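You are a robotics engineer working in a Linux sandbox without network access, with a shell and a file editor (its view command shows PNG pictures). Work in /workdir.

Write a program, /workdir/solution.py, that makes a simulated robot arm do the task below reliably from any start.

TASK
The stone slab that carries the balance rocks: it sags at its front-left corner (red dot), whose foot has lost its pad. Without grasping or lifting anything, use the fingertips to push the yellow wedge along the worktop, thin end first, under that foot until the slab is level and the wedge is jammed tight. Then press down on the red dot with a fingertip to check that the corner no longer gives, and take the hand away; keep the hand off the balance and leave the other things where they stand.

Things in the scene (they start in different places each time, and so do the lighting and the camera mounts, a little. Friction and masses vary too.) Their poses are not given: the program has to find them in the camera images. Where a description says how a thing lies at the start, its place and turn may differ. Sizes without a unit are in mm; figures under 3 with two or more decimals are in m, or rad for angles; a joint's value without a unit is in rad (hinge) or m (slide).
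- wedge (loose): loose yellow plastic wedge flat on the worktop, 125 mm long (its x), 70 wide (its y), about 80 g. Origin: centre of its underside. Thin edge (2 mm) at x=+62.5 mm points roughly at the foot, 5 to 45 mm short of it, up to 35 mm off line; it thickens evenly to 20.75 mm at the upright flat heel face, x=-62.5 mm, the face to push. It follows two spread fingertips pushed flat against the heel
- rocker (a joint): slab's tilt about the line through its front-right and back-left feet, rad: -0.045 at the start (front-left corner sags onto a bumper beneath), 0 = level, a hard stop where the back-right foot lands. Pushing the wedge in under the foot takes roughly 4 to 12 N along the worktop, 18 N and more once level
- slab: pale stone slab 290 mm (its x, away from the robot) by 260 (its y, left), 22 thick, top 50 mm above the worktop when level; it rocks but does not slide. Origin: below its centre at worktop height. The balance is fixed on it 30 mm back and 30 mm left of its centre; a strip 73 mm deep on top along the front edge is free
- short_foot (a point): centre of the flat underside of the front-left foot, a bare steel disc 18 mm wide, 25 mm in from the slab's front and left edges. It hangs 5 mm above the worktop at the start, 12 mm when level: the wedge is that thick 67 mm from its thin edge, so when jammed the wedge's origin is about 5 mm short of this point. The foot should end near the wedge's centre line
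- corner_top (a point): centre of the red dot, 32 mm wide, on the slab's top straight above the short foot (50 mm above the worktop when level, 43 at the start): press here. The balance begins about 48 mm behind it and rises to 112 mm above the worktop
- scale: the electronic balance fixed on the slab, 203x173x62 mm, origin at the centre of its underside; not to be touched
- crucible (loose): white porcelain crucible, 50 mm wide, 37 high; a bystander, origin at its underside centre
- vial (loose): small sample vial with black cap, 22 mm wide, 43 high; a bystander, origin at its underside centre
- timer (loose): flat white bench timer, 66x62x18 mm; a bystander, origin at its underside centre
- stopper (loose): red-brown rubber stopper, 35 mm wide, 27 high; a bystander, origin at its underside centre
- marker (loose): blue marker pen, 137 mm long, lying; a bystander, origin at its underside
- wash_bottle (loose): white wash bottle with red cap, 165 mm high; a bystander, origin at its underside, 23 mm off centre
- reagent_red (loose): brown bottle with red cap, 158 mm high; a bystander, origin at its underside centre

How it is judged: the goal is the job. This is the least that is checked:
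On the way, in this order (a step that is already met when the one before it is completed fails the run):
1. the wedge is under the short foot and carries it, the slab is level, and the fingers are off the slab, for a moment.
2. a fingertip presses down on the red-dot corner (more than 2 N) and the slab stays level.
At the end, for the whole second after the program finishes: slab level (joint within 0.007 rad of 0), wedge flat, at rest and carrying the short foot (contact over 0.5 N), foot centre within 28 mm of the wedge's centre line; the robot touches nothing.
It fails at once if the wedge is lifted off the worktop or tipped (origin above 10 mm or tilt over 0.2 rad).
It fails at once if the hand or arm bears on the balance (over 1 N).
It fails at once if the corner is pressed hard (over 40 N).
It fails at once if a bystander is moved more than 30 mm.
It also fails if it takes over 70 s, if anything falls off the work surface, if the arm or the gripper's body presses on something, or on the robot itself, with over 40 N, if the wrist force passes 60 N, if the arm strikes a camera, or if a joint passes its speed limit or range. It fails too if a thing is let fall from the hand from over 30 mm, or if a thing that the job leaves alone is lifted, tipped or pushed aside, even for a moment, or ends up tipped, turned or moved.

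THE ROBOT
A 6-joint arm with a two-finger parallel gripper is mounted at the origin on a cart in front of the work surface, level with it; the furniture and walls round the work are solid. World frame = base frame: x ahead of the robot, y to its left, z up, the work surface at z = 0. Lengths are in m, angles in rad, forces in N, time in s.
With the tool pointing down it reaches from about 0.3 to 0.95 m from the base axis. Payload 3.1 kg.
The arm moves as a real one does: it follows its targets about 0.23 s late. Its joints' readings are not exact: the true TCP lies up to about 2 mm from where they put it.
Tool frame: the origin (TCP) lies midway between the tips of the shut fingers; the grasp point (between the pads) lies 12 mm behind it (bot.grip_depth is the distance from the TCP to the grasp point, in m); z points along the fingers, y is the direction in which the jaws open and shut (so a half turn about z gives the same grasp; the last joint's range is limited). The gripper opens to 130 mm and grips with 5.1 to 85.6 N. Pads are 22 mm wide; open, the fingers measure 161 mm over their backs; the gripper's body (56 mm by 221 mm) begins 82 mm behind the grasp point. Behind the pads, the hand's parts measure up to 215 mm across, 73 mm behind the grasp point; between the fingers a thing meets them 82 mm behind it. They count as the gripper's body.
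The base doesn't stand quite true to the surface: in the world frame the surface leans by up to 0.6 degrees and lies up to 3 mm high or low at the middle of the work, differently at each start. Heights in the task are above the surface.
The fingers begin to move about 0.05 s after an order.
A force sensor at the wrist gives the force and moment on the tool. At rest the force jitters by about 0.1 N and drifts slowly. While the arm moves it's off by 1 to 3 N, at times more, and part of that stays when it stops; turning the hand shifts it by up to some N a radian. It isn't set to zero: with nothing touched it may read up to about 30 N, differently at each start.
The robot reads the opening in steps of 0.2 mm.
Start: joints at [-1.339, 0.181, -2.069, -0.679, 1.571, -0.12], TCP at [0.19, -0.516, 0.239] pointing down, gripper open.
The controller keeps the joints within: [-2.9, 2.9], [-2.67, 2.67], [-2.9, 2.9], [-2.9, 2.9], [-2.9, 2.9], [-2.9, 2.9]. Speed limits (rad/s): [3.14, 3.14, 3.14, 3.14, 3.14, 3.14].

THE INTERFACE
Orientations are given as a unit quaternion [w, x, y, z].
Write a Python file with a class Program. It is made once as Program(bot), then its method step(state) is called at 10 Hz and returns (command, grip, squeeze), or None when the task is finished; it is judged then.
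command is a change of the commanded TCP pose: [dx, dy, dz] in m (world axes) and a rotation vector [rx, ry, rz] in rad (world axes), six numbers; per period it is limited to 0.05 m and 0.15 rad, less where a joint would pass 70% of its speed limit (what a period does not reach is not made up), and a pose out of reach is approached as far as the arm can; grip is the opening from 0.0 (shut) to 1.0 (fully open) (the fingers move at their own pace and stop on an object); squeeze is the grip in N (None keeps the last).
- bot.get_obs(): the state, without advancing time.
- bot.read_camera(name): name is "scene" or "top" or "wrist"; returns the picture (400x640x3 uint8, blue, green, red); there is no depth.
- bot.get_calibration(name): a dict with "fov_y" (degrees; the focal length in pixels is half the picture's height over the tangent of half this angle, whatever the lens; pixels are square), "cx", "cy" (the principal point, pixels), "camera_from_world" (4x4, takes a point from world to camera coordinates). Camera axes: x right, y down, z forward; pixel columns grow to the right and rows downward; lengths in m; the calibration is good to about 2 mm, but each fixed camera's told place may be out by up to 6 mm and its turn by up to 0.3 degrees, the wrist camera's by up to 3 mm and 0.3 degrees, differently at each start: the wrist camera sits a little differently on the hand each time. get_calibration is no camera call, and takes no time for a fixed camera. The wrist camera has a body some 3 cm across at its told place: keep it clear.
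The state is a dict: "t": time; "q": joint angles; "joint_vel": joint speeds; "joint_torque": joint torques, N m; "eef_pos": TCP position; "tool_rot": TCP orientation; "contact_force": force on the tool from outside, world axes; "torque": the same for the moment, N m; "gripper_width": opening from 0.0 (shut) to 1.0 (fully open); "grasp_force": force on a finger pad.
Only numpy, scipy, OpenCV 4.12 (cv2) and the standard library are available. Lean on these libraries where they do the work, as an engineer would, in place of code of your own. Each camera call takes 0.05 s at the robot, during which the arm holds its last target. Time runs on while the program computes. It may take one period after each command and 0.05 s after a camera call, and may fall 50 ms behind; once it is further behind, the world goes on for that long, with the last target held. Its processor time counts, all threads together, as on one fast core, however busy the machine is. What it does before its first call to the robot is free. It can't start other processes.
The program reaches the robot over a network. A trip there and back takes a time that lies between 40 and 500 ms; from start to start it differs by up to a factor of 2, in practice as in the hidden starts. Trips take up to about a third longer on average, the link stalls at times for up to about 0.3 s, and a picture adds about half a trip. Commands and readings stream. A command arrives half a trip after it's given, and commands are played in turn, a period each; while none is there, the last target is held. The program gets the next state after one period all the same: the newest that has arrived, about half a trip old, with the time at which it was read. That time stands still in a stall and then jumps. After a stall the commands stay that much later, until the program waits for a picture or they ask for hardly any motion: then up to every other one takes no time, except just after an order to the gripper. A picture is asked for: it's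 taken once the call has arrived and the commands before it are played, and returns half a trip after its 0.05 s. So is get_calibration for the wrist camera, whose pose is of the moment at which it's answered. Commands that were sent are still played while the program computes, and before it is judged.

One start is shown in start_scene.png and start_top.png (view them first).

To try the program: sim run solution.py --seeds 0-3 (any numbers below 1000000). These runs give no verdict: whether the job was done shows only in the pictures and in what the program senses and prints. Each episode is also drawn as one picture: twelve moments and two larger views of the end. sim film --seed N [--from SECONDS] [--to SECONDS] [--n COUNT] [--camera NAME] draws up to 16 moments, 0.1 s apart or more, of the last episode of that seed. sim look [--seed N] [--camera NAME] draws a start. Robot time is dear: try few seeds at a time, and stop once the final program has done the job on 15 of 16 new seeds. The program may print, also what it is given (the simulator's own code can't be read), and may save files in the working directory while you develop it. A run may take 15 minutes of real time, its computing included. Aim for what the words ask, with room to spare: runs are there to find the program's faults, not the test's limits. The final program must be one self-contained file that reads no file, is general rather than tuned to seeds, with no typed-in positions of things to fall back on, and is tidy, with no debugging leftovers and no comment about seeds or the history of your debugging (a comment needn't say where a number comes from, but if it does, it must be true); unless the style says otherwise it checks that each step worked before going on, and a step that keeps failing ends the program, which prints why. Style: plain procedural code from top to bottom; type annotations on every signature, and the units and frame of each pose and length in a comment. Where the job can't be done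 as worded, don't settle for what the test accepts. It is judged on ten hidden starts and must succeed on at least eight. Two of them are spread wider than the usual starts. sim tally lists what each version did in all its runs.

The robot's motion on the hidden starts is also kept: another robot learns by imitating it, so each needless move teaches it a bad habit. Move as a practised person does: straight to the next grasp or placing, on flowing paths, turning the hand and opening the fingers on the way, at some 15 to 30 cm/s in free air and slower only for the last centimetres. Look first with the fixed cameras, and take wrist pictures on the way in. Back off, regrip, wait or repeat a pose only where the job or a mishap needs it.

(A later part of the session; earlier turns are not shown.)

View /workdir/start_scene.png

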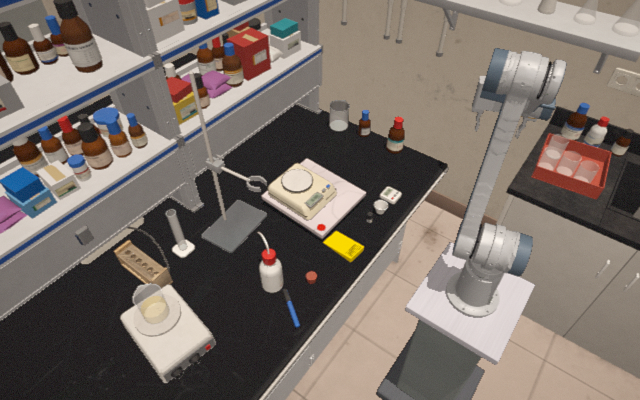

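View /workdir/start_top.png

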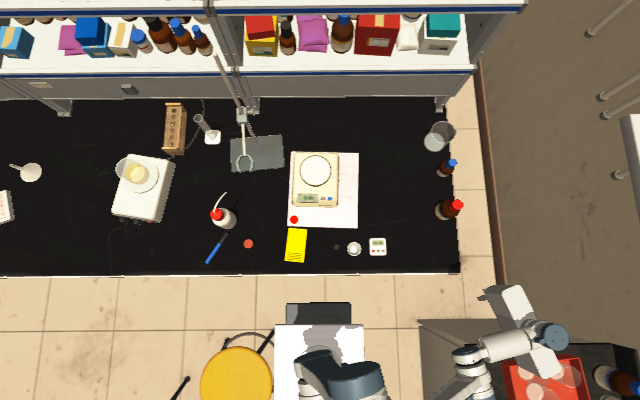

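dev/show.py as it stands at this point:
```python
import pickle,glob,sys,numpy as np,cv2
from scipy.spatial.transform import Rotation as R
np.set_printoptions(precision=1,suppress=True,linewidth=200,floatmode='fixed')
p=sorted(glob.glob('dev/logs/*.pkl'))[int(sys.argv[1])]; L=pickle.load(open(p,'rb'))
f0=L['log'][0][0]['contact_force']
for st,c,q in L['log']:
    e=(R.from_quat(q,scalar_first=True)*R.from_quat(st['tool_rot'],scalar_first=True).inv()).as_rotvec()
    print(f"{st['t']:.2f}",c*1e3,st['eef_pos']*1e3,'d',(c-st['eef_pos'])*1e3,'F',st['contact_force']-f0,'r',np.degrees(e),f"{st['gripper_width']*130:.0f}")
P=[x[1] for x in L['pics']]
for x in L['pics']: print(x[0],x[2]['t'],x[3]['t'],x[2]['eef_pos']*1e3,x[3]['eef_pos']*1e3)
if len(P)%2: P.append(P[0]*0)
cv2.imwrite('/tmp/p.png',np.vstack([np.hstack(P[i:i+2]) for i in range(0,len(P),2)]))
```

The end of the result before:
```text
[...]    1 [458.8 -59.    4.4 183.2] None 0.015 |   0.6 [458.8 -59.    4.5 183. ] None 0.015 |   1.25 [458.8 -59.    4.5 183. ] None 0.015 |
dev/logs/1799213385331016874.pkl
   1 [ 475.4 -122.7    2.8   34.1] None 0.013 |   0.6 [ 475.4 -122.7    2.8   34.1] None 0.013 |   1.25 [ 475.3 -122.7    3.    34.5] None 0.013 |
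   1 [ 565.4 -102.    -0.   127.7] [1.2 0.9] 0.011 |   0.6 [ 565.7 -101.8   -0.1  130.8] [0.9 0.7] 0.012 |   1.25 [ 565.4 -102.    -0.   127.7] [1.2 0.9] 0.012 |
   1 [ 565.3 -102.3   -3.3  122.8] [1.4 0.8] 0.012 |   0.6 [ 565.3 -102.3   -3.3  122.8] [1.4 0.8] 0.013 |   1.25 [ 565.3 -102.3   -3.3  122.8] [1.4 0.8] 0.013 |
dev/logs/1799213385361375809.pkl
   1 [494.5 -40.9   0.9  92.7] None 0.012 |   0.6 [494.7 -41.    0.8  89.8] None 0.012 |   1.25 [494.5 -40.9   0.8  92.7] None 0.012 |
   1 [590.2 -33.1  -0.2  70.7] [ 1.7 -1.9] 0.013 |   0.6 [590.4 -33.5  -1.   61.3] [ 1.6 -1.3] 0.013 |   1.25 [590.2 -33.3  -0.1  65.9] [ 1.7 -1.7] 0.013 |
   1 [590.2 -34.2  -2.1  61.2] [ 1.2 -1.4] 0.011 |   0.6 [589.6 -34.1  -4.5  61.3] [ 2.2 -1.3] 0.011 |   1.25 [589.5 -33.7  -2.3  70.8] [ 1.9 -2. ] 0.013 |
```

```bash
cd /workdir; sed -i 's/^_look=look/np.set_printoptions(suppress=True,linewidth=200)\n_look=look/' dev/tail.py; cat solution.py dev/tail.py > dev/logged.py; sim run dev/logged.py --seeds 1; sim run dev/logged.py --seeds 4-7
```

```text
seed 1: ran (14.47 s)
  peaks (forces smoothed over 0.04 s; joint_speed as a share of its limit): {'wrist_N': 32.53, 'joint_speed': 0.42}
  printed:
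     look [457.8 -60.8   4.4 183.7] None guess [457.1 -52.2   0.  201.5] [ 96.1 -15.2] cpu 0.016
     drive 3.5-8.1 past stop 5.0 z 8.8 [-21.9  -0.8  20.1] 0.0014826803804567357
     look [555.7 -53.6   3.1 100.7] (array([557.4, -53.9,  53.1]), array([ 1.6, -0.5])) guess [555.  -56.8   0.   98.9] [0.  0.3] cpu 0.014
    Foot 1.6 mm ahead of the wedge's origin, -0.5 mm off its centre line.
     drive 9.5-12.0 past stop 1.5 z 51.7 [-8.   0.2 12.7] 0.00012626532019717474
    The corner is firm: it gave 0.1 mm.
     look [555.1 -53.6  -0.2 100.7] (array([556.9, -54. ,  49.8]), array([ 1.7, -0.5])) guess [555.7 -53.6   3.1 100.7] [ 1.6 -0.5] cpu 0.013
    Done: the wedge has stayed in its seat.
    /workdir/dev/logs/1799213478249961074.pkl
seed 1 drawn, picture: /workdir/pics/film_8_1.png
1 run
seed 4: ran (13.13 s)
  peaks (forces smoothed over 0.04 s; joint_speed as a share of its limit): {'wrist_N': 32.55, 'joint_speed': 0.25}
  printed:
     look [557.3 -31.5   4.3 -65.9] None guess [552.4 -28.2   0.  -79.3] [ 96.4 -20.6] cpu 0.018
     drive 3.7-7.8 past stop 1.8 z 8.9 [-21.5   3.9  16.7] 0.0015262951428934857
     look [ 652.   -57.     2.3 -198.9] (array([653.3, -57.7,  52.3]), array([ 1.5, -0.4])) guess [ 648.5  -59.6    0.  -203.4] [3.2 0.6] cpu 0.020
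    Foot 1.5 mm ahead of the wedge's origin, -0.4 mm off its centre line.
     drive 9.2-10.7 past stop -2.0 z 54.3 [-11.4   1.4  11.4] 8.746948862040083e-05
    The corner is firm: it gave 0.1 mm.
     look [ 648.7  -55.7    1.7 -196.4] (array([650.3, -56.8,  51.7]), array([ 1.8, -0.7])) guess [ 652.   -57.     2.3 -198.9] [ 1.5 -0.4] cpu 0.016
    Done: the wedge has stayed in its seat.
    /workdir/dev/logs/1799213490424251385.pkl
seed 5: ran (13.19 s)
  peaks (forces smoothed over 0.04 s; joint_speed as a share of its limit): {'wrist_N': 37.15, 'joint_speed': 0.3}
  printed:
     look [ 515.2  -59.5   -0.3 -196.5] None guess [ 515.3  -56.5    0.  -193.2] [85.5  6.6] cpu 0.013
     drive 3.8-7.5 past stop 2.2 z 8.8 [-21.3   2.4  23.1] 0.0016141184105878947
     look [ 602.5  -68.2   -0.6 -149.6] (array([604.2, -67.7,  49.4]), array([1.6, 0.7])) guess [ 597.6  -69.4    0.  -150.3] [2.8 0.3] cpu 0.015
    Foot 1.6 mm ahead of the wedge's origin, 0.7 mm off its centre line.
     drive 8.8-10.8 past stop -0.7 z 50.1 [-9.   1.8 10.9] 7.842617218128262e-05
    The corner is firm: it gave 0.1 mm.
     look [ 599.6  -68.6   -1.8 -163. ] (array([601.8, -67.5,  48.2]), array([1.9, 1.4])) guess [ 602.5  -68.2   -0.6 -149.6] [1.6 0.7] cpu 0.017
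    Done: the wedge has stayed in its seat.
    /workdir/dev/logs/1799213490493648068.pkl
seed 6: ran (15.28 s)
  peaks (forces smoothed over 0.04 s; joint_speed as a share of its limit): {'wrist_N': 32.37, 'joint_speed': 0.35}
  printed:
     look [477.    3.   13.6  -7. ] None guess [483.9   8.4   0.   17.9] [ 88.8 -13.3] cpu 0.022
     drive 3.9-8.4 past stop 6.0 z 8.9 [-21.7   0.3  19.6] 0.001259986626269527
     look [569.7  -1.5   7.1 -76.6] (array([571.5,  -2.6,  57.1]), array([ 1.9, -1. ])) guess [567.1  -9.    0.  -80.2] [-1.   0.1] cpu 0.015
    Foot 1.9 mm ahead of the wedge's origin, -1.0 mm off its centre line.
     drive 9.7-12.7 past stop 3.0 z 54.1 [-5.4  0.4  8.1] 0.00014060874691533554
    The corner is firm: it gave 0.1 mm.
     look [569.8  -2.6   4.3 -71.4] (array([571.4,  -4. ,  54.3]), array([ 1.7, -1.3])) guess [569.7  -1.5   7.1 -76.6] [ 1.9 -1. ] cpu 0.013
    Done: the wedge has stayed in its seat.
    /workdir/dev/logs/1799213490502518102.pkl
seed 7: ran (14.37 s)
  peaks (forces smoothed over 0.04 s; joint_speed as a share of its limit): {'wrist_N': 36.74, 'joint_speed': 0.27}
  printed:
     look [519.8  48.5   7.9 -28.5] None guess [526.3  53.6   0.   -3.5] [86.8 10.1] cpu 0.018
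     drive 4.0-8.2 past stop 5.1 z 8.9 [-22.   -2.3  22.7] 0.0015401045783363099
     look [608.6  62.6   4.4  58.5] (array([610.2,  62.9,  54.4]), array([1.6, 0.2])) guess [606.8  58.    0.   53.6] [-0.1  0.2] cpu 0.020
    Foot 1.6 mm ahead of the wedge's origin, 0.2 mm off its centre line.
     drive 9.5-11.9 past stop 0.8 z 53.6 [-4.1 -0.1  9.7] 0.0008025172603252639
    The corner is firm: it gave 0.8 mm.
     look [608.8  62.    1.1  54. ] (array([610.7,  62.4,  51.1]), array([1.8, 0.3])) guess [608.6  62.6   4.4  58.5] [1.6 0.2] cpu 0.011
    Done: the wedge has stayed in its seat.
    /workdir/dev/logs/1799213490441611681.pkl
seed 4 drawn, picture: /workdir/pics/film_12_4.png
seed 5 drawn, picture: /workdir/pics/film_12_5.png
seed 6 drawn, picture: /workdir/pics/film_12_6.png
seed 7 drawn, picture: /workdir/pics/film_12_7.png
4 run
```

```bash
cd /workdir; python3 dev/show.py -4 | tail -n 48;  python3 dev/show.py -1 | tail -n +20 | cut -c1-120| head -90
```

View /tmp/p.png

View /workdir/pics/film_12_7.png

```text
6.83 [579.9 -44.9   9.5] [575.5 -44.5   9.0] d [ 4.5 -0.4  0.5] F [-0.4  0.3 -1.2] r [ 0.0 -0.0 -0.1] 42
6.93 [580.7 -45.1   9.5] [576.2 -44.7   9.0] d [ 4.5 -0.4  0.5] F [-0.2  0.3 -1.2] r [ 0.0 -0.0 -0.1] 42
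7.03 [581.4 -45.2   9.5] [577.0 -44.9   9.0] d [ 4.5 -0.3  0.5] F [-0.7  0.1 -1.3] r [ 0.0 -0.0 -0.1] 42
7.12 [582.2 -45.4   9.5] [577.4 -45.0   9.0] d [ 4.7 -0.4  0.5] F [-2.7  0.4  0.9] r [ 0.0 -0.0 -0.1] 42
7.22 [582.4 -45.4   9.5] [577.9 -45.1   8.9] d [ 4.5 -0.4  0.6] F [-5.6  1.0  3.7] r [ 0.0 -0.1 -0.1] 42
7.33 [582.7 -45.5   9.5] [578.3 -45.1   8.9] d [ 4.4 -0.3  0.6] F [-8.4  1.8  7.0] r [ 0.0 -0.1 -0.1] 42
7.43 [582.8 -45.5   9.5] [578.6 -45.2   8.9] d [ 4.1 -0.3  0.6] F [-12.0   2.4  10.2] r [ 0.0 -0.1 -0.1] 42
7.53 [582.9 -45.5   9.5] [578.9 -45.3   8.9] d [ 4.0 -0.3  0.6] F [-15.2   2.9  13.1] r [ 0.0 -0.2 -0.1] 42
7.63 [583.2 -45.6   9.5] [579.2 -45.3   8.9] d [ 4.1 -0.3  0.6] F [-17.7   3.3  15.3] r [ 0.0 -0.2 -0.1] 42
7.73 [583.2 -45.6   9.5] [579.3 -45.3   8.9] d [ 3.9 -0.2  0.6] F [-19.5   3.6  17.2] r [ 0.0 -0.2 -0.1] 42
7.83 [580.3 -45.0  10.5] [579.4 -45.4   8.9] d [0.9 0.4 1.7] F [-20.4   4.0  17.9] r [ 0.0 -0.2 -0.1] 42
8.25 [576.0 -44.1  18.7] [579.6 -45.4   8.9] d [-3.6  1.3  9.9] F [-23.2   4.6  20.7] r [ 0.0 -0.3 -0.1] 42
8.36 [575.7 -44.0  34.3] [579.6 -45.4   8.8] d [-3.9  1.4 25.5] F [-23.5   4.8  21.0] r [ 0.0 -0.3 -0.1] 42
8.45 [581.6 -45.0  53.5] [579.6 -45.4   8.8] d [ 2.0  0.5 44.6] F [-23.4   4.7  21.0] r [ 0.0 -0.3 -0.0] 42
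8.56 [593.2 -47.0  70.0] [579.5 -45.4   9.2] d [13.7 -1.6 60.8] F [-2.3  0.7 -5.1] r [-0.0 -0.3  0.0] 42
8.65 [609.7 -49.9  81.4] [579.4 -45.6  14.5] d [30.2 -4.3 66.9] F [ 1.0 -0.3 -1.2] r [ 0.0 -0.0  0.1] 42
8.75 [629.2 -53.4  85.1] [578.5 -46.1  25.5] d [50.8 -7.4 59.5] F [ 1.1 -0.1 -0.5] r [ 0.0 -0.0  0.2] 42
8.87 [645.9 -56.4  78.7] [580.5 -47.7  41.8] d [65.4 -8.7 36.8] F [-0.1  0.2 -0.1] r [ 0.1 -0.2  0.2] 21
8.96 [652.5 -57.6  68.4] [588.4 -49.2  55.9] d [64.1 -8.4 12.5] F [1.0 0.4 0.3] r [ 0.2 -0.1  0.2] 4
9.06 [653.3 -57.7  62.3] [601.4 -51.2  68.6] d [51.9 -6.5 -6.3] F [0.0 0.1 1.3] r [ 0.2 -0.1  0.1] 0
9.16 [653.3 -57.7  59.0] [617.6 -53.5  76.9] d [ 35.8  -4.3 -17.8] F [-0.1 -0.2  1.7] r [0.2 0.1 0.0] 0
9.27 [653.3 -57.7  57.3] [634.5 -55.8  78.2] d [ 18.9  -2.0 -20.8] F [ 2.0 -0.8  0.9] r [-0.0  0.3  0.0] 0
9.36 [653.3 -57.7  56.5] [643.4 -58.0  73.6] d [ 10.0   0.3 -17.1] F [ 1.6 -0.2  0.8] r [0.0 0.2 0.1] 0
9.45 [653.3 -57.7  56.1] [647.6 -59.6  67.4] d [  5.8   1.9 -11.3] F [ 1.4 -0.2  0.2] r [-0.0 -0.0  0.1] 0
9.56 [653.3 -57.7  55.8] [649.7 -60.1  61.6] d [ 3.7  2.4 -5.9] F [ 1.0 -0.4 -0.0] r [ 0.1 -0.2  0.1] 0
9.66 [653.3 -57.7  55.4] [651.3 -59.3  58.9] d [ 2.0  1.6 -3.5] F [ 1.1 -0.2  0.2] r [ 0.0 -0.1 -0.0] 0
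9.73 [653.3 -57.7  55.1] [651.9 -58.8  57.6] d [ 1.4  1.1 -2.5] F [ 0.6 -0.3 -0.1] r [ 0.0 -0.1 -0.1] 0
9.86 [653.3 -57.7  54.8] [652.5 -58.3  56.4] d [ 0.8  0.5 -1.6] F [ 0.7 -0.4  0.2] r [ 0.0 -0.0 -0.1] 0
9.97 [653.3 -57.7  54.4] [652.7 -58.1  55.7] d [ 0.6  0.3 -1.3] F [ 0.8 -0.4  0.2] r [ 0.0 -0.0 -0.1] 0
10.03 [653.3 -57.7  54.1] [652.8 -58.0  55.4] d [ 0.5  0.3 -1.3] F [ 0.5 -0.2 -0.0] r [ 0.0 -0.0 -0.1] 0
10.15 [653.3 -57.7  53.8] [652.9 -58.0  55.0] d [ 0.4  0.3 -1.2] F [ 0.4 -0.2  0.1] r [ 0.0  0.0 -0.1] 0
10.26 [653.3 -57.7  53.4] [653.0 -58.2  54.7] d [ 0.4  0.4 -1.2] F [ 0.5 -0.1  0.1] r [ 0.0  0.0 -0.1] 0
10.35 [653.3 -57.7  53.1] [653.0 -58.3  54.4] d [ 0.3  0.5 -1.3] F [-1.1  0.2  1.8] r [ 0.1  0.0 -0.1] 0
10.46 [653.3 -57.7  52.9] [653.2 -58.3  54.4] d [ 0.2  0.6 -1.5] F [-4.2  0.3  6.0] r [0.1 0.0 0.2] 0
10.53 [653.3 -57.7  52.8] [653.2 -58.3  54.4] d [ 0.1  0.6 -1.6] F [-7.1  0.7  8.7] r [0.1 0.1 0.2] 0
10.67 [652.9 -57.6  55.8] [653.2 -58.3  54.3] d [-0.3  0.6  1.4] F [-11.5   1.2  13.1] r [0.1 0.1 0.2] 0
10.75 [650.8 -57.2  64.3] [653.2 -58.3  54.3] d [-2.4  1.1 10.0] F [-14.3   1.5  15.6] r [0.1 0.1 0.2] 0
10.84 [644.9 -56.0  77.6] [653.3 -58.3  54.3] d [-8.4  2.2 23.3] F [-16.5   1.6  17.8] r [0.1 0.1 0.2] 0
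10.96 [632.4 -53.5  93.7] [653.3 -58.3  54.3] d [-20.8   4.8  39.3] F [-17.2   1.8  18.4] r [0.1 0.1 0.2] 0
11.06 [616.9 -50.4 106.7] [653.5 -58.1  54.5] d [-36.6   7.7  52.1] F [ 0.6  0.3 -0.2] r [0.0 0.1 0.2] 0
11.16 [604.8 -47.9 114.5] [652.5 -58.1  59.1] d [-47.7  10.1  55.4] F [ 1.2 -0.8 -0.5] r [0.1 0.1 0.1] 0
11.23 [597.2 -46.4 118.6] [649.7 -57.5  65.9] d [-52.5  11.1  52.7] F [ 1.1 -0.2 -0.6] r [0.0 0.1 0.1] 0
11.36 [594.5 -45.9 120.0] [640.2 -55.6  81.9] d [-45.7   9.8  38.1] F [ 0.5 -0.1 -0.3] r [0.0 0.1 0.0] 0
11.45 [594.5 -45.9 120.0] [630.1 -53.7  94.2] d [-35.6   7.8  25.8] F [1.4 0.4 0.1] r [0.1 0.2 0.0] 0
top 0.075 0.3583 [ 188.0 -516.1  235.8] [ 188.0 -516.1  235.8]
wrist 2.95 3.225 [454.9 -29.4  97.8] [460.2 -16.1  59.9]
wrist 7.8333 8.15 [579.4 -45.4   8.9] [579.6 -45.4   8.9]
wrist 11.45 11.7667 [630.1 -53.7  94.2] [600.1 -46.9 116.8]
2.25 [374.6 -36.8 137.0] [ 311.2 -205.7  189.9] d [ 63.4 168.9 -52.9] F [-0.7 -0.6 -0.4] r [ 0.1 -0.0 21.7] 42
2.35 [383.1 -14.7 118.8] [ 322.1 -178.3  185.0] d [ 61.0 163.6 -66.2] F [-1.1  0.3  0.5] r [ 0.2  0.1 17.1] 42
2.44 [388.9   0.2  97.0] [ 332.4 -152.3  179.4] d [ 56.4 152.5 -82.4] F [-1.0 -0.5  0.2] r [ 0.1  0.2 12.9] 42
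2.55 [391.4   6.7  77.1] [ 343.9 -122.8  171.6] d [ 47.5 129.6 -94.5] F [-0.8 -0.6  1.2] r [0.0 0.3 8.6] 42
2.66 [392.2   8.9  62.2] [355.1 -94.0 162.4] d [  37.1  102.9 -100.2] F [-0.6  0.2  1.7] r [-0.0  0.3  5.1] 42
2.76 [392.4   9.3  53.1] [365.3 -68.1 151.8] d [ 27.1  77.4 -98.7] F [-0.9 -0.1 -0.1] r [-0.0  0.3  2.6] 42
2.85 [392.4   9.3  50.0] [374.2 -45.5 139.4] d [ 18.2  54.9 -89.4] F [-1.0  0.5  0.7] r [-0.1  0.3  1.2] 42
2.96 [391.8   9.0  47.3] [382.9 -22.9 120.8] d [  8.9  31.9 -73.5] F [-1.0 -0.0 -0.1] r [-0.1  0.3  0.3] 42
3.47 [390.2   8.1  39.3] [392.5   9.7  54.1] d [ -2.3  -1.7 -14.8] F [-0.7 -0.0  0.0] r [-0.2  0.1 -0.4] 42
3.57 [388.2   6.7  26.3] [392.5   9.8  51.9] d [ -4.3  -3.1 -25.6] F [-0.8 -0.4 -0.1] r [-0.1  0.1 -0.6] 42
3.66 [388.6   5.7  13.7] [392.4   9.6  50.8] d [ -3.8  -3.9 -37.0] F [-1.1 -0.4  0.2] r [-0.1  0.1 -0.8] 42
3.77 [394.0   5.1   9.5] [392.0   9.5  48.6] d [  2.0  -4.4 -39.1] F [-0.9 -0.4  0.7] r [-0.0  0.1 -0.8] 42
3.86 [399.0   4.7   9.5] [391.5   9.3  45.1] d [  7.6  -4.6 -35.6] F [-0.9  0.1  0.5] r [-0.0  0.1 -0.7] 42
3.98 [404.0   4.3   9.5] [390.1   8.3  35.6] d [ 13.9  -4.0 -26.1] F [-0.8  0.4  0.3] r [-0.0  0.1 -0.6] 42
4.06 [409.0   3.9   9.5] [389.4   7.4  26.8] d [ 19.6  -3.6 -17.3] F [-1.4 -0.1 -0.1] r [-0.0  0.0 -0.4] 42
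4.17 [414.0   3.5   9.5] [389.6   6.1  17.2] d [24.3 -2.6 -7.7] F [-1.8  0.1 -0.9] r [-0.1 -0.2 -0.2] 42
4.27 [419.0   3.1   9.5] [392.6   3.7  12.5] d [26.4 -0.7 -3.0] F [-1.4 -0.4  0.1] r [ 0.2 -0.2 -0.1] 42
4.37 [424.0   2.7   9.5] [398.6   3.4  11.2] d [25.4 -0.8 -1.7] F [-0.5  0.4  0.2] r [ 0.1  0.1 -0.0] 42
4.47 [428.9   2.3   9.5] [402.8   2.9   9.2] d [26.2 -0.7  0.3] F [-1.2 -0.3 -0.4] r [ 0.1 -0.1  0.0] 42
4.58 [433.9   1.9   9.5] [408.0   2.8   8.6] d [25.9 -0.9  0.9] F [-1.4 -0.4  0.6] r [ 0.0 -0.1 -0.1] 42
4.67 [438.9   1.5   9.5] [412.7   2.8   8.6] d [26.2 -1.4  0.9] F [-1.2 -0.4  0.3] r [-0.0 -0.1 -0.1] 42
4.78 [443.9   1.1   9.5] [418.2   2.7   8.7] d [25.7 -1.6  0.8] F [-1.0 -0.1  0.2] r [ 0.0 -0.0 -0.1] 42
4.88 [448.9   0.7   9.5] [423.3   2.4   8.8] d [25.6 -1.7  0.7] F [-0.9  0.0 -0.3] r [ 0.1 -0.0 -0.1] 42
4.97 [453.9   0.3   9.5] [427.9   2.2   8.8] d [26.0 -1.9  0.7] F [-1.1 -0.3 -0.0] r [ 0.1 -0.0 -0.2] 42
5.08 [458.8  -0.1   9.5] [433.3   2.0   8.9] d [25.6 -2.1  0.6] F [-1.0 -0.3 -0.2] r [ 0.1 -0.0 -0.2] 42
5.17 [463.8  -0.5   9.5] [438.3   1.8   8.9] d [25.5 -2.3  0.6] F [-0.9 -0.2 -0.3] r [ 0.0 -0.0 -0.2] 42
5.27 [468.8  -0.9   9.5] [442.9   1.1   8.9] d [26.0 -2.1  0.6] F [-1.3 -0.1 -0.5] r [ 0.0 -0.0 -0.1] 42
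5.38 [473.8  -1.3   9.5] [448.2   0.6   8.8] d [25.6 -1.9  0.7] F [-3.9  0.3  2.6] r [ 0.0 -0.1 -0.1] 42
5.47 [478.8  -1.7   9.5] [452.8   0.0   8.8] d [26.0 -1.8  0.7] F [-3.3 -0.1  2.2] r [ 0.0 -0.1 -0.1] 42
5.54 [483.1  -2.1   9.5] [456.2  -0.3   8.8] d [26.8 -1.7  0.7] F [-3.4 -0.2  2.0] r [ 0.0 -0.1 -0.1] 42
5.67 [485.2  -2.3   9.5] [463.0  -0.9   8.7] d [22.2 -1.3  0.8] F [-2.9  0.4  1.0] r [ 0.0 -0.0 -0.1] 42
5.78 [486.3  -2.3   9.5] [468.0  -1.3   8.7] d [18.2 -1.0  0.8] F [-3.4 -0.2 -0.1] r [ 0.0 -0.0 -0.1] 42
5.87 [487.0  -2.4   9.5] [472.6  -1.7   8.7] d [14.4 -0.7  0.8] F [-2.4  0.3 -1.2] r [ 0.0 -0.0 -0.1] 42
5.97 [487.8  -2.5   9.5] [477.3  -2.0   8.7] d [10.5 -0.4  0.8] F [-2.3  0.4 -1.2] r [ 0.0 -0.0 -0.1] 42
6.08 [488.5  -2.5   9.5] [481.3  -2.3   8.9] d [ 7.2 -0.2  0.6] F [-2.4  0.1 -0.8] r [ 0.0 -0.0 -0.1] 42
6.15 [489.3  -2.6   9.5] [483.2  -2.5   8.9] d [ 6.1 -0.1  0.6] F [-2.2  0.2 -1.2] r [ 0.0 -0.0 -0.1] 42
6.28 [490.0  -2.6   9.5] [485.2  -2.6   8.9] d [ 4.9 -0.0  0.6] F [-2.2  0.0 -1.0] r [ 0.0 -0.0 -0.1] 42
6.38 [490.8  -2.7   9.5] [486.2  -2.7   8.9] d [ 4.6 -0.0  0.6] F [-2.4  0.2 -1.4] r [-0.0 -0.0 -0.1] 42
6.47 [491.6  -2.8   9.5] [487.2  -2.8   9.0] d [ 4.4 -0.0  0.5] F [-2.5 -0.1 -1.5] r [-0.0 -0.0 -0.1] 42
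6.58 [492.3  -2.8   9.5] [488.0  -2.8   9.0] d [ 4.3 -0.0  0.5] F [-2.4  0.0 -1.6] r [-0.0 -0.0 -0.1] 42
6.67 [493.1  -2.9   9.5] [488.8  -2.9   9.0] d [4.3 0.0 0.5] F [-2.4  0.0 -1.6] r [ 0.0 -0.0 -0.1] 42
6.77 [493.8  -2.9   9.5] [489.5  -2.9   9.0] d [ 4.3 -0.0  0.5] F [-2.2  0.2 -1.7] r [ 0.0 -0.0 -0.1] 42
6.88 [494.6  -3.0   9.5] [490.3  -3.0   9.0] d [4.3 0.0 0.5] F [-2.1  0.0 -1.4] r [ 0.0 -0.0 -0.1] 42
6.97 [495.3  -3.1   9.5] [491.1  -3.1   9.0] d [4.3 0.0 0.5] F [-2.3  0.1 -1.3] r [ 0.0 -0.0 -0.1] 42
7.05 [496.1  -3.1   9.5] [491.6  -3.1   9.0] d [4.4 0.0 0.5] F [-2.6  0.2 -1.3] r [-0.0 -0.0 -0.1] 42
7.18 [496.8  -3.2   9.5] [492.7  -3.2   9.0] d [4.2 0.0 0.5] F [-2.2 -0.1 -1.4] r [ 0.0 -0.0 -0.1] 42
7.28 [497.6  -3.3   9.5] [493.3  -3.3   9.0] d [4.2 0.0 0.5] F [-2.2 -0.1 -1.3] r [-0.0 -0.0 -0.1] 42
7.38 [498.3  -3.3   9.5] [494.2  -3.3   9.0] d [ 4.2 -0.0  0.5] F [-2.6  0.0 -0.3] r [-0.0  0.0 -0.1] 42
7.47 [499.1  -3.4   9.5] [494.8  -3.4   9.0] d [ 4.3 -0.0  0.5] F [-3.8  0.0  0.9] r [-0.0 -0.0 -0.1] 42
7.58 [499.7  -3.4   9.5] [495.2  -3.4   9.0] d [ 4.5 -0.0  0.5] F [-6.1 -0.1  3.1] r [-0.0 -0.0 -0.1] 42
7.67 [500.0  -3.4   9.5] [495.5  -3.4   9.0] d [ 4.4 -0.1  0.5] F [-8.6  0.2  6.0] r [-0.0 -0.1 -0.1] 42
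7.77 [500.2  -3.5   9.5] [495.9  -3.4   8.9] d [ 4.4 -0.1  0.6] F [-11.4   0.3   8.9] r [-0.0 -0.1 -0.1] 42
7.86 [500.5  -3.5   9.5] [496.1  -3.4   8.9] d [ 4.4 -0.1  0.6] F [-13.9   0.5  11.3] r [-0.0 -0.1 -0.1] 42
7.97 [500.7  -3.5   9.5] [496.4  -3.3   8.9] d [ 4.3 -0.2  0.6] F [-17.2   0.4  14.7] r [-0.0 -0.2 -0.1] 42
8.07 [501.0  -3.5   9.5] [496.5  -3.4   8.9] d [ 4.4 -0.2  0.6] F [-18.7   0.3  15.9] r [-0.0 -0.2 -0.1] 42
8.15 [501.0  -3.5   9.5] [496.6  -3.3   8.9] d [ 4.4 -0.2  0.6] F [-20.2   0.4  17.7] r [-0.0 -0.2 -0.1] 42
8.28 [501.0  -3.5   9.5] [496.7  -3.3   8.9] d [ 4.3 -0.2  0.6] F [-21.6   0.4  19.1] r [-0.0 -0.2 -0.1] 42
8.37 [498.0  -3.3  10.6] [496.8  -3.3   8.9] d [1.2 0.0 1.8] F [-22.6   0.4  20.1] r [-0.0 -0.3 -0.1] 42
8.78 [493.7  -2.9  19.2] [496.9  -3.3   8.8] d [-3.2  0.4 10.3] F [-24.6   0.5  22.2] r [-0.0 -0.3 -0.1] 42
8.88 [493.3  -2.6  35.2] [496.9  -3.3   8.8] d [-3.7  0.7 26.3] F [-24.7   0.5  22.2] r [-0.0 -0.3 -0.1] 42
8.98 [498.8  -2.4  54.9] [496.9  -3.3   8.9] d [ 1.9  0.9 46.0] F [-22.8   0.7  16.9] r [-0.0 -0.3 -0.1] 42
9.08 [510.0  -2.4  72.1] [496.8  -3.3   9.3] d [13.2  0.9 62.8] F [-6.5  0.2 -7.6] r [-0.0 -0.3  0.1] 42
9.17 [526.2  -2.4  84.8] [496.8  -3.3  13.6] d [29.4  0.9 71.2] F [-3.7 -0.1 -3.2] r [-0.0 -0.1  0.1] 42
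9.28 [546.1  -2.5  89.6] [496.7  -3.3  25.7] d [49.4  0.8 63.9] F [-0.2 -0.2 -0.5] r [0.0 0.2 0.2] 42
9.36 [563.7  -2.6  83.7] [496.3  -3.3  35.1] d [67.4  0.7 48.6] F [-1.2 -0.3 -1.1] r [0.0 0.0 0.2] 37
9.49 [570.6  -2.6  73.3] [504.3  -3.2  55.6] d [66.3  0.6 17.7] F [-1.4  0.2 -0.2] r [0.0 0.1 0.1] 6
9.57 [571.5  -2.6  67.1] [513.7  -2.9  67.7] d [57.9  0.3 -0.6] F [-2.0  0.4  0.4] r [0.0 0.2 0.1] 1
9.68 [571.5  -2.6  63.8] [530.0  -3.0  79.2] d [ 41.5   0.4 -15.4] F [-1.0 -0.1  0.7] r [0.0 0.2 0.0] 0
9.76 [571.5  -2.6  62.1] [542.5  -3.1  83.3] d [ 29.0   0.5 -21.2] F [-1.1 -0.4  1.8] r [ 0.0  0.3 -0.0] 0
9.88 [571.5  -2.6  61.3] [559.3  -3.2  81.5] d [ 12.2   0.5 -20.2] F [-0.0  0.2  0.6] r [ 0.0  0.4 -0.0] 0
9.97 [571.5  -2.6  60.9] [564.8  -3.1  76.0] d [  6.8   0.4 -15.1] F [-0.3  0.0 -0.0] r [ 0.0  0.2 -0.0] 0
10.07 [571.5  -2.6  60.5] [567.6  -2.9  68.8] d [ 3.9  0.2 -8.3] F [-0.8  0.3  0.3] r [-0.0 -0.1 -0.1] 0
10.18 [571.5  -2.6  60.2] [569.5  -2.9  64.8] d [ 2.0  0.2 -4.6] F [-0.7 -0.3  0.1] r [-0.0 -0.1 -0.1] 0
10.28 [571.5  -2.6  59.9] [570.2  -2.9  62.8] d [ 1.3  0.2 -2.9] F [-0.6 -0.2  0.1] r [-0.0 -0.1 -0.1] 0
10.38 [571.5  -2.6  59.5] [570.7  -2.9  61.5] d [ 0.9  0.2 -1.9] F [-1.1 -0.2  0.1] r [-0.0 -0.0 -0.1] 0
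10.48 [571.5  -2.6  59.2] [570.9  -2.9  60.7] d [ 0.6  0.2 -1.5] F [-0.9  0.1  0.3] r [-0.0 -0.0 -0.1] 0
10.48 [571.5  -2.6  59.2] [570.9  -2.9  60.7] d [ 0.6  0.2 -1.5] F [-0.9  0.1  0.3] r [-0.0 -0.0 -0.1] 0
10.68 [571.5  -2.6  58.9] [571.2  -2.9  59.8] d [ 0.3  0.2 -1.0] F [-1.1 -0.2  0.2] r [-0.0  0.0 -0.1] 0
10.78 [571.5  -2.6  58.5] [571.2  -2.9  59.5] d [ 0.3  0.3 -1.0] F [-1.2 -0.2  0.2] r [-0.0  0.0 -0.1] 0
10.86 [571.5  -2.6  58.2] [571.3  -2.9  59.3] d [ 0.2  0.3 -1.1] F [-1.1 -0.1  0.4] r [-0.0  0.0 -0.1] 0
10.98 [571.5  -2.6  57.9] [571.4  -2.9  59.1] d [ 0.1  0.3 -1.2] F [-1.3 -0.1  0.2] r [-0.0  0.0 -0.1] 0
11.07 [571.5  -2.6  57.5] [571.5  -2.9  58.9] d [ 0.0  0.3 -1.4] F [-1.2 -0.2  0.3] r [-0.0  0.0 -0.1] 0
11.18 [571.5  -2.6  57.2] [571.5  -2.9  58.6] d [-0.0  0.3 -1.4] F [-0.9 -0.3  0.1] r [-0.0  0.0 -0.1] 0
11.28 [571.5  -2.6  56.9] [571.6  -3.0  58.4] d [-0.1  0.4 -1.6] F [-1.0 -0.2  0.4] r [ 0.0  0.1 -0.1] 0
11.38 [571.5  -2.6  56.5] [571.7  -3.0  58.1] d [-0.2  0.4 -1.6] F [-1.0 -0.3  0.3] r [ 0.0  0.1 -0.1] 0
11.48 [571.5  -2.6  56.2] [571.8  -3.0  57.8] d [-0.3  0.4 -1.6] F [-0.9 -0.2  0.4] r [ 0.0  0.1 -0.1] 0
11.58 [571.5  -2.6  55.9] [571.9  -3.1  57.5] d [-0.4  0.4 -1.7] F [-0.5 -0.3  0.3] r [ 0.0  0.1 -0.1] 0
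11.66 [571.5  -2.6  55.5] [571.6  -3.0  57.2] d [-0.1  0.4 -1.6] F [-0.7 -0.4  0.2] r [ 0.0  0.1 -0.1] 0
11.78 [571.5  -2.6  55.2] [571.3  -3.0  56.6] d [ 0.2  0.3 -1.4] F [-0.7 -0.1  0.4] r [ 0.0  0.0 -0.1] 0
11.88 [571.5  -2.6  54.9] [571.2  -3.0  56.2] d [ 0.3  0.3 -1.3] F [-1.0 -0.2  0.4] r [-0.0  0.0 -0.1] 0
```

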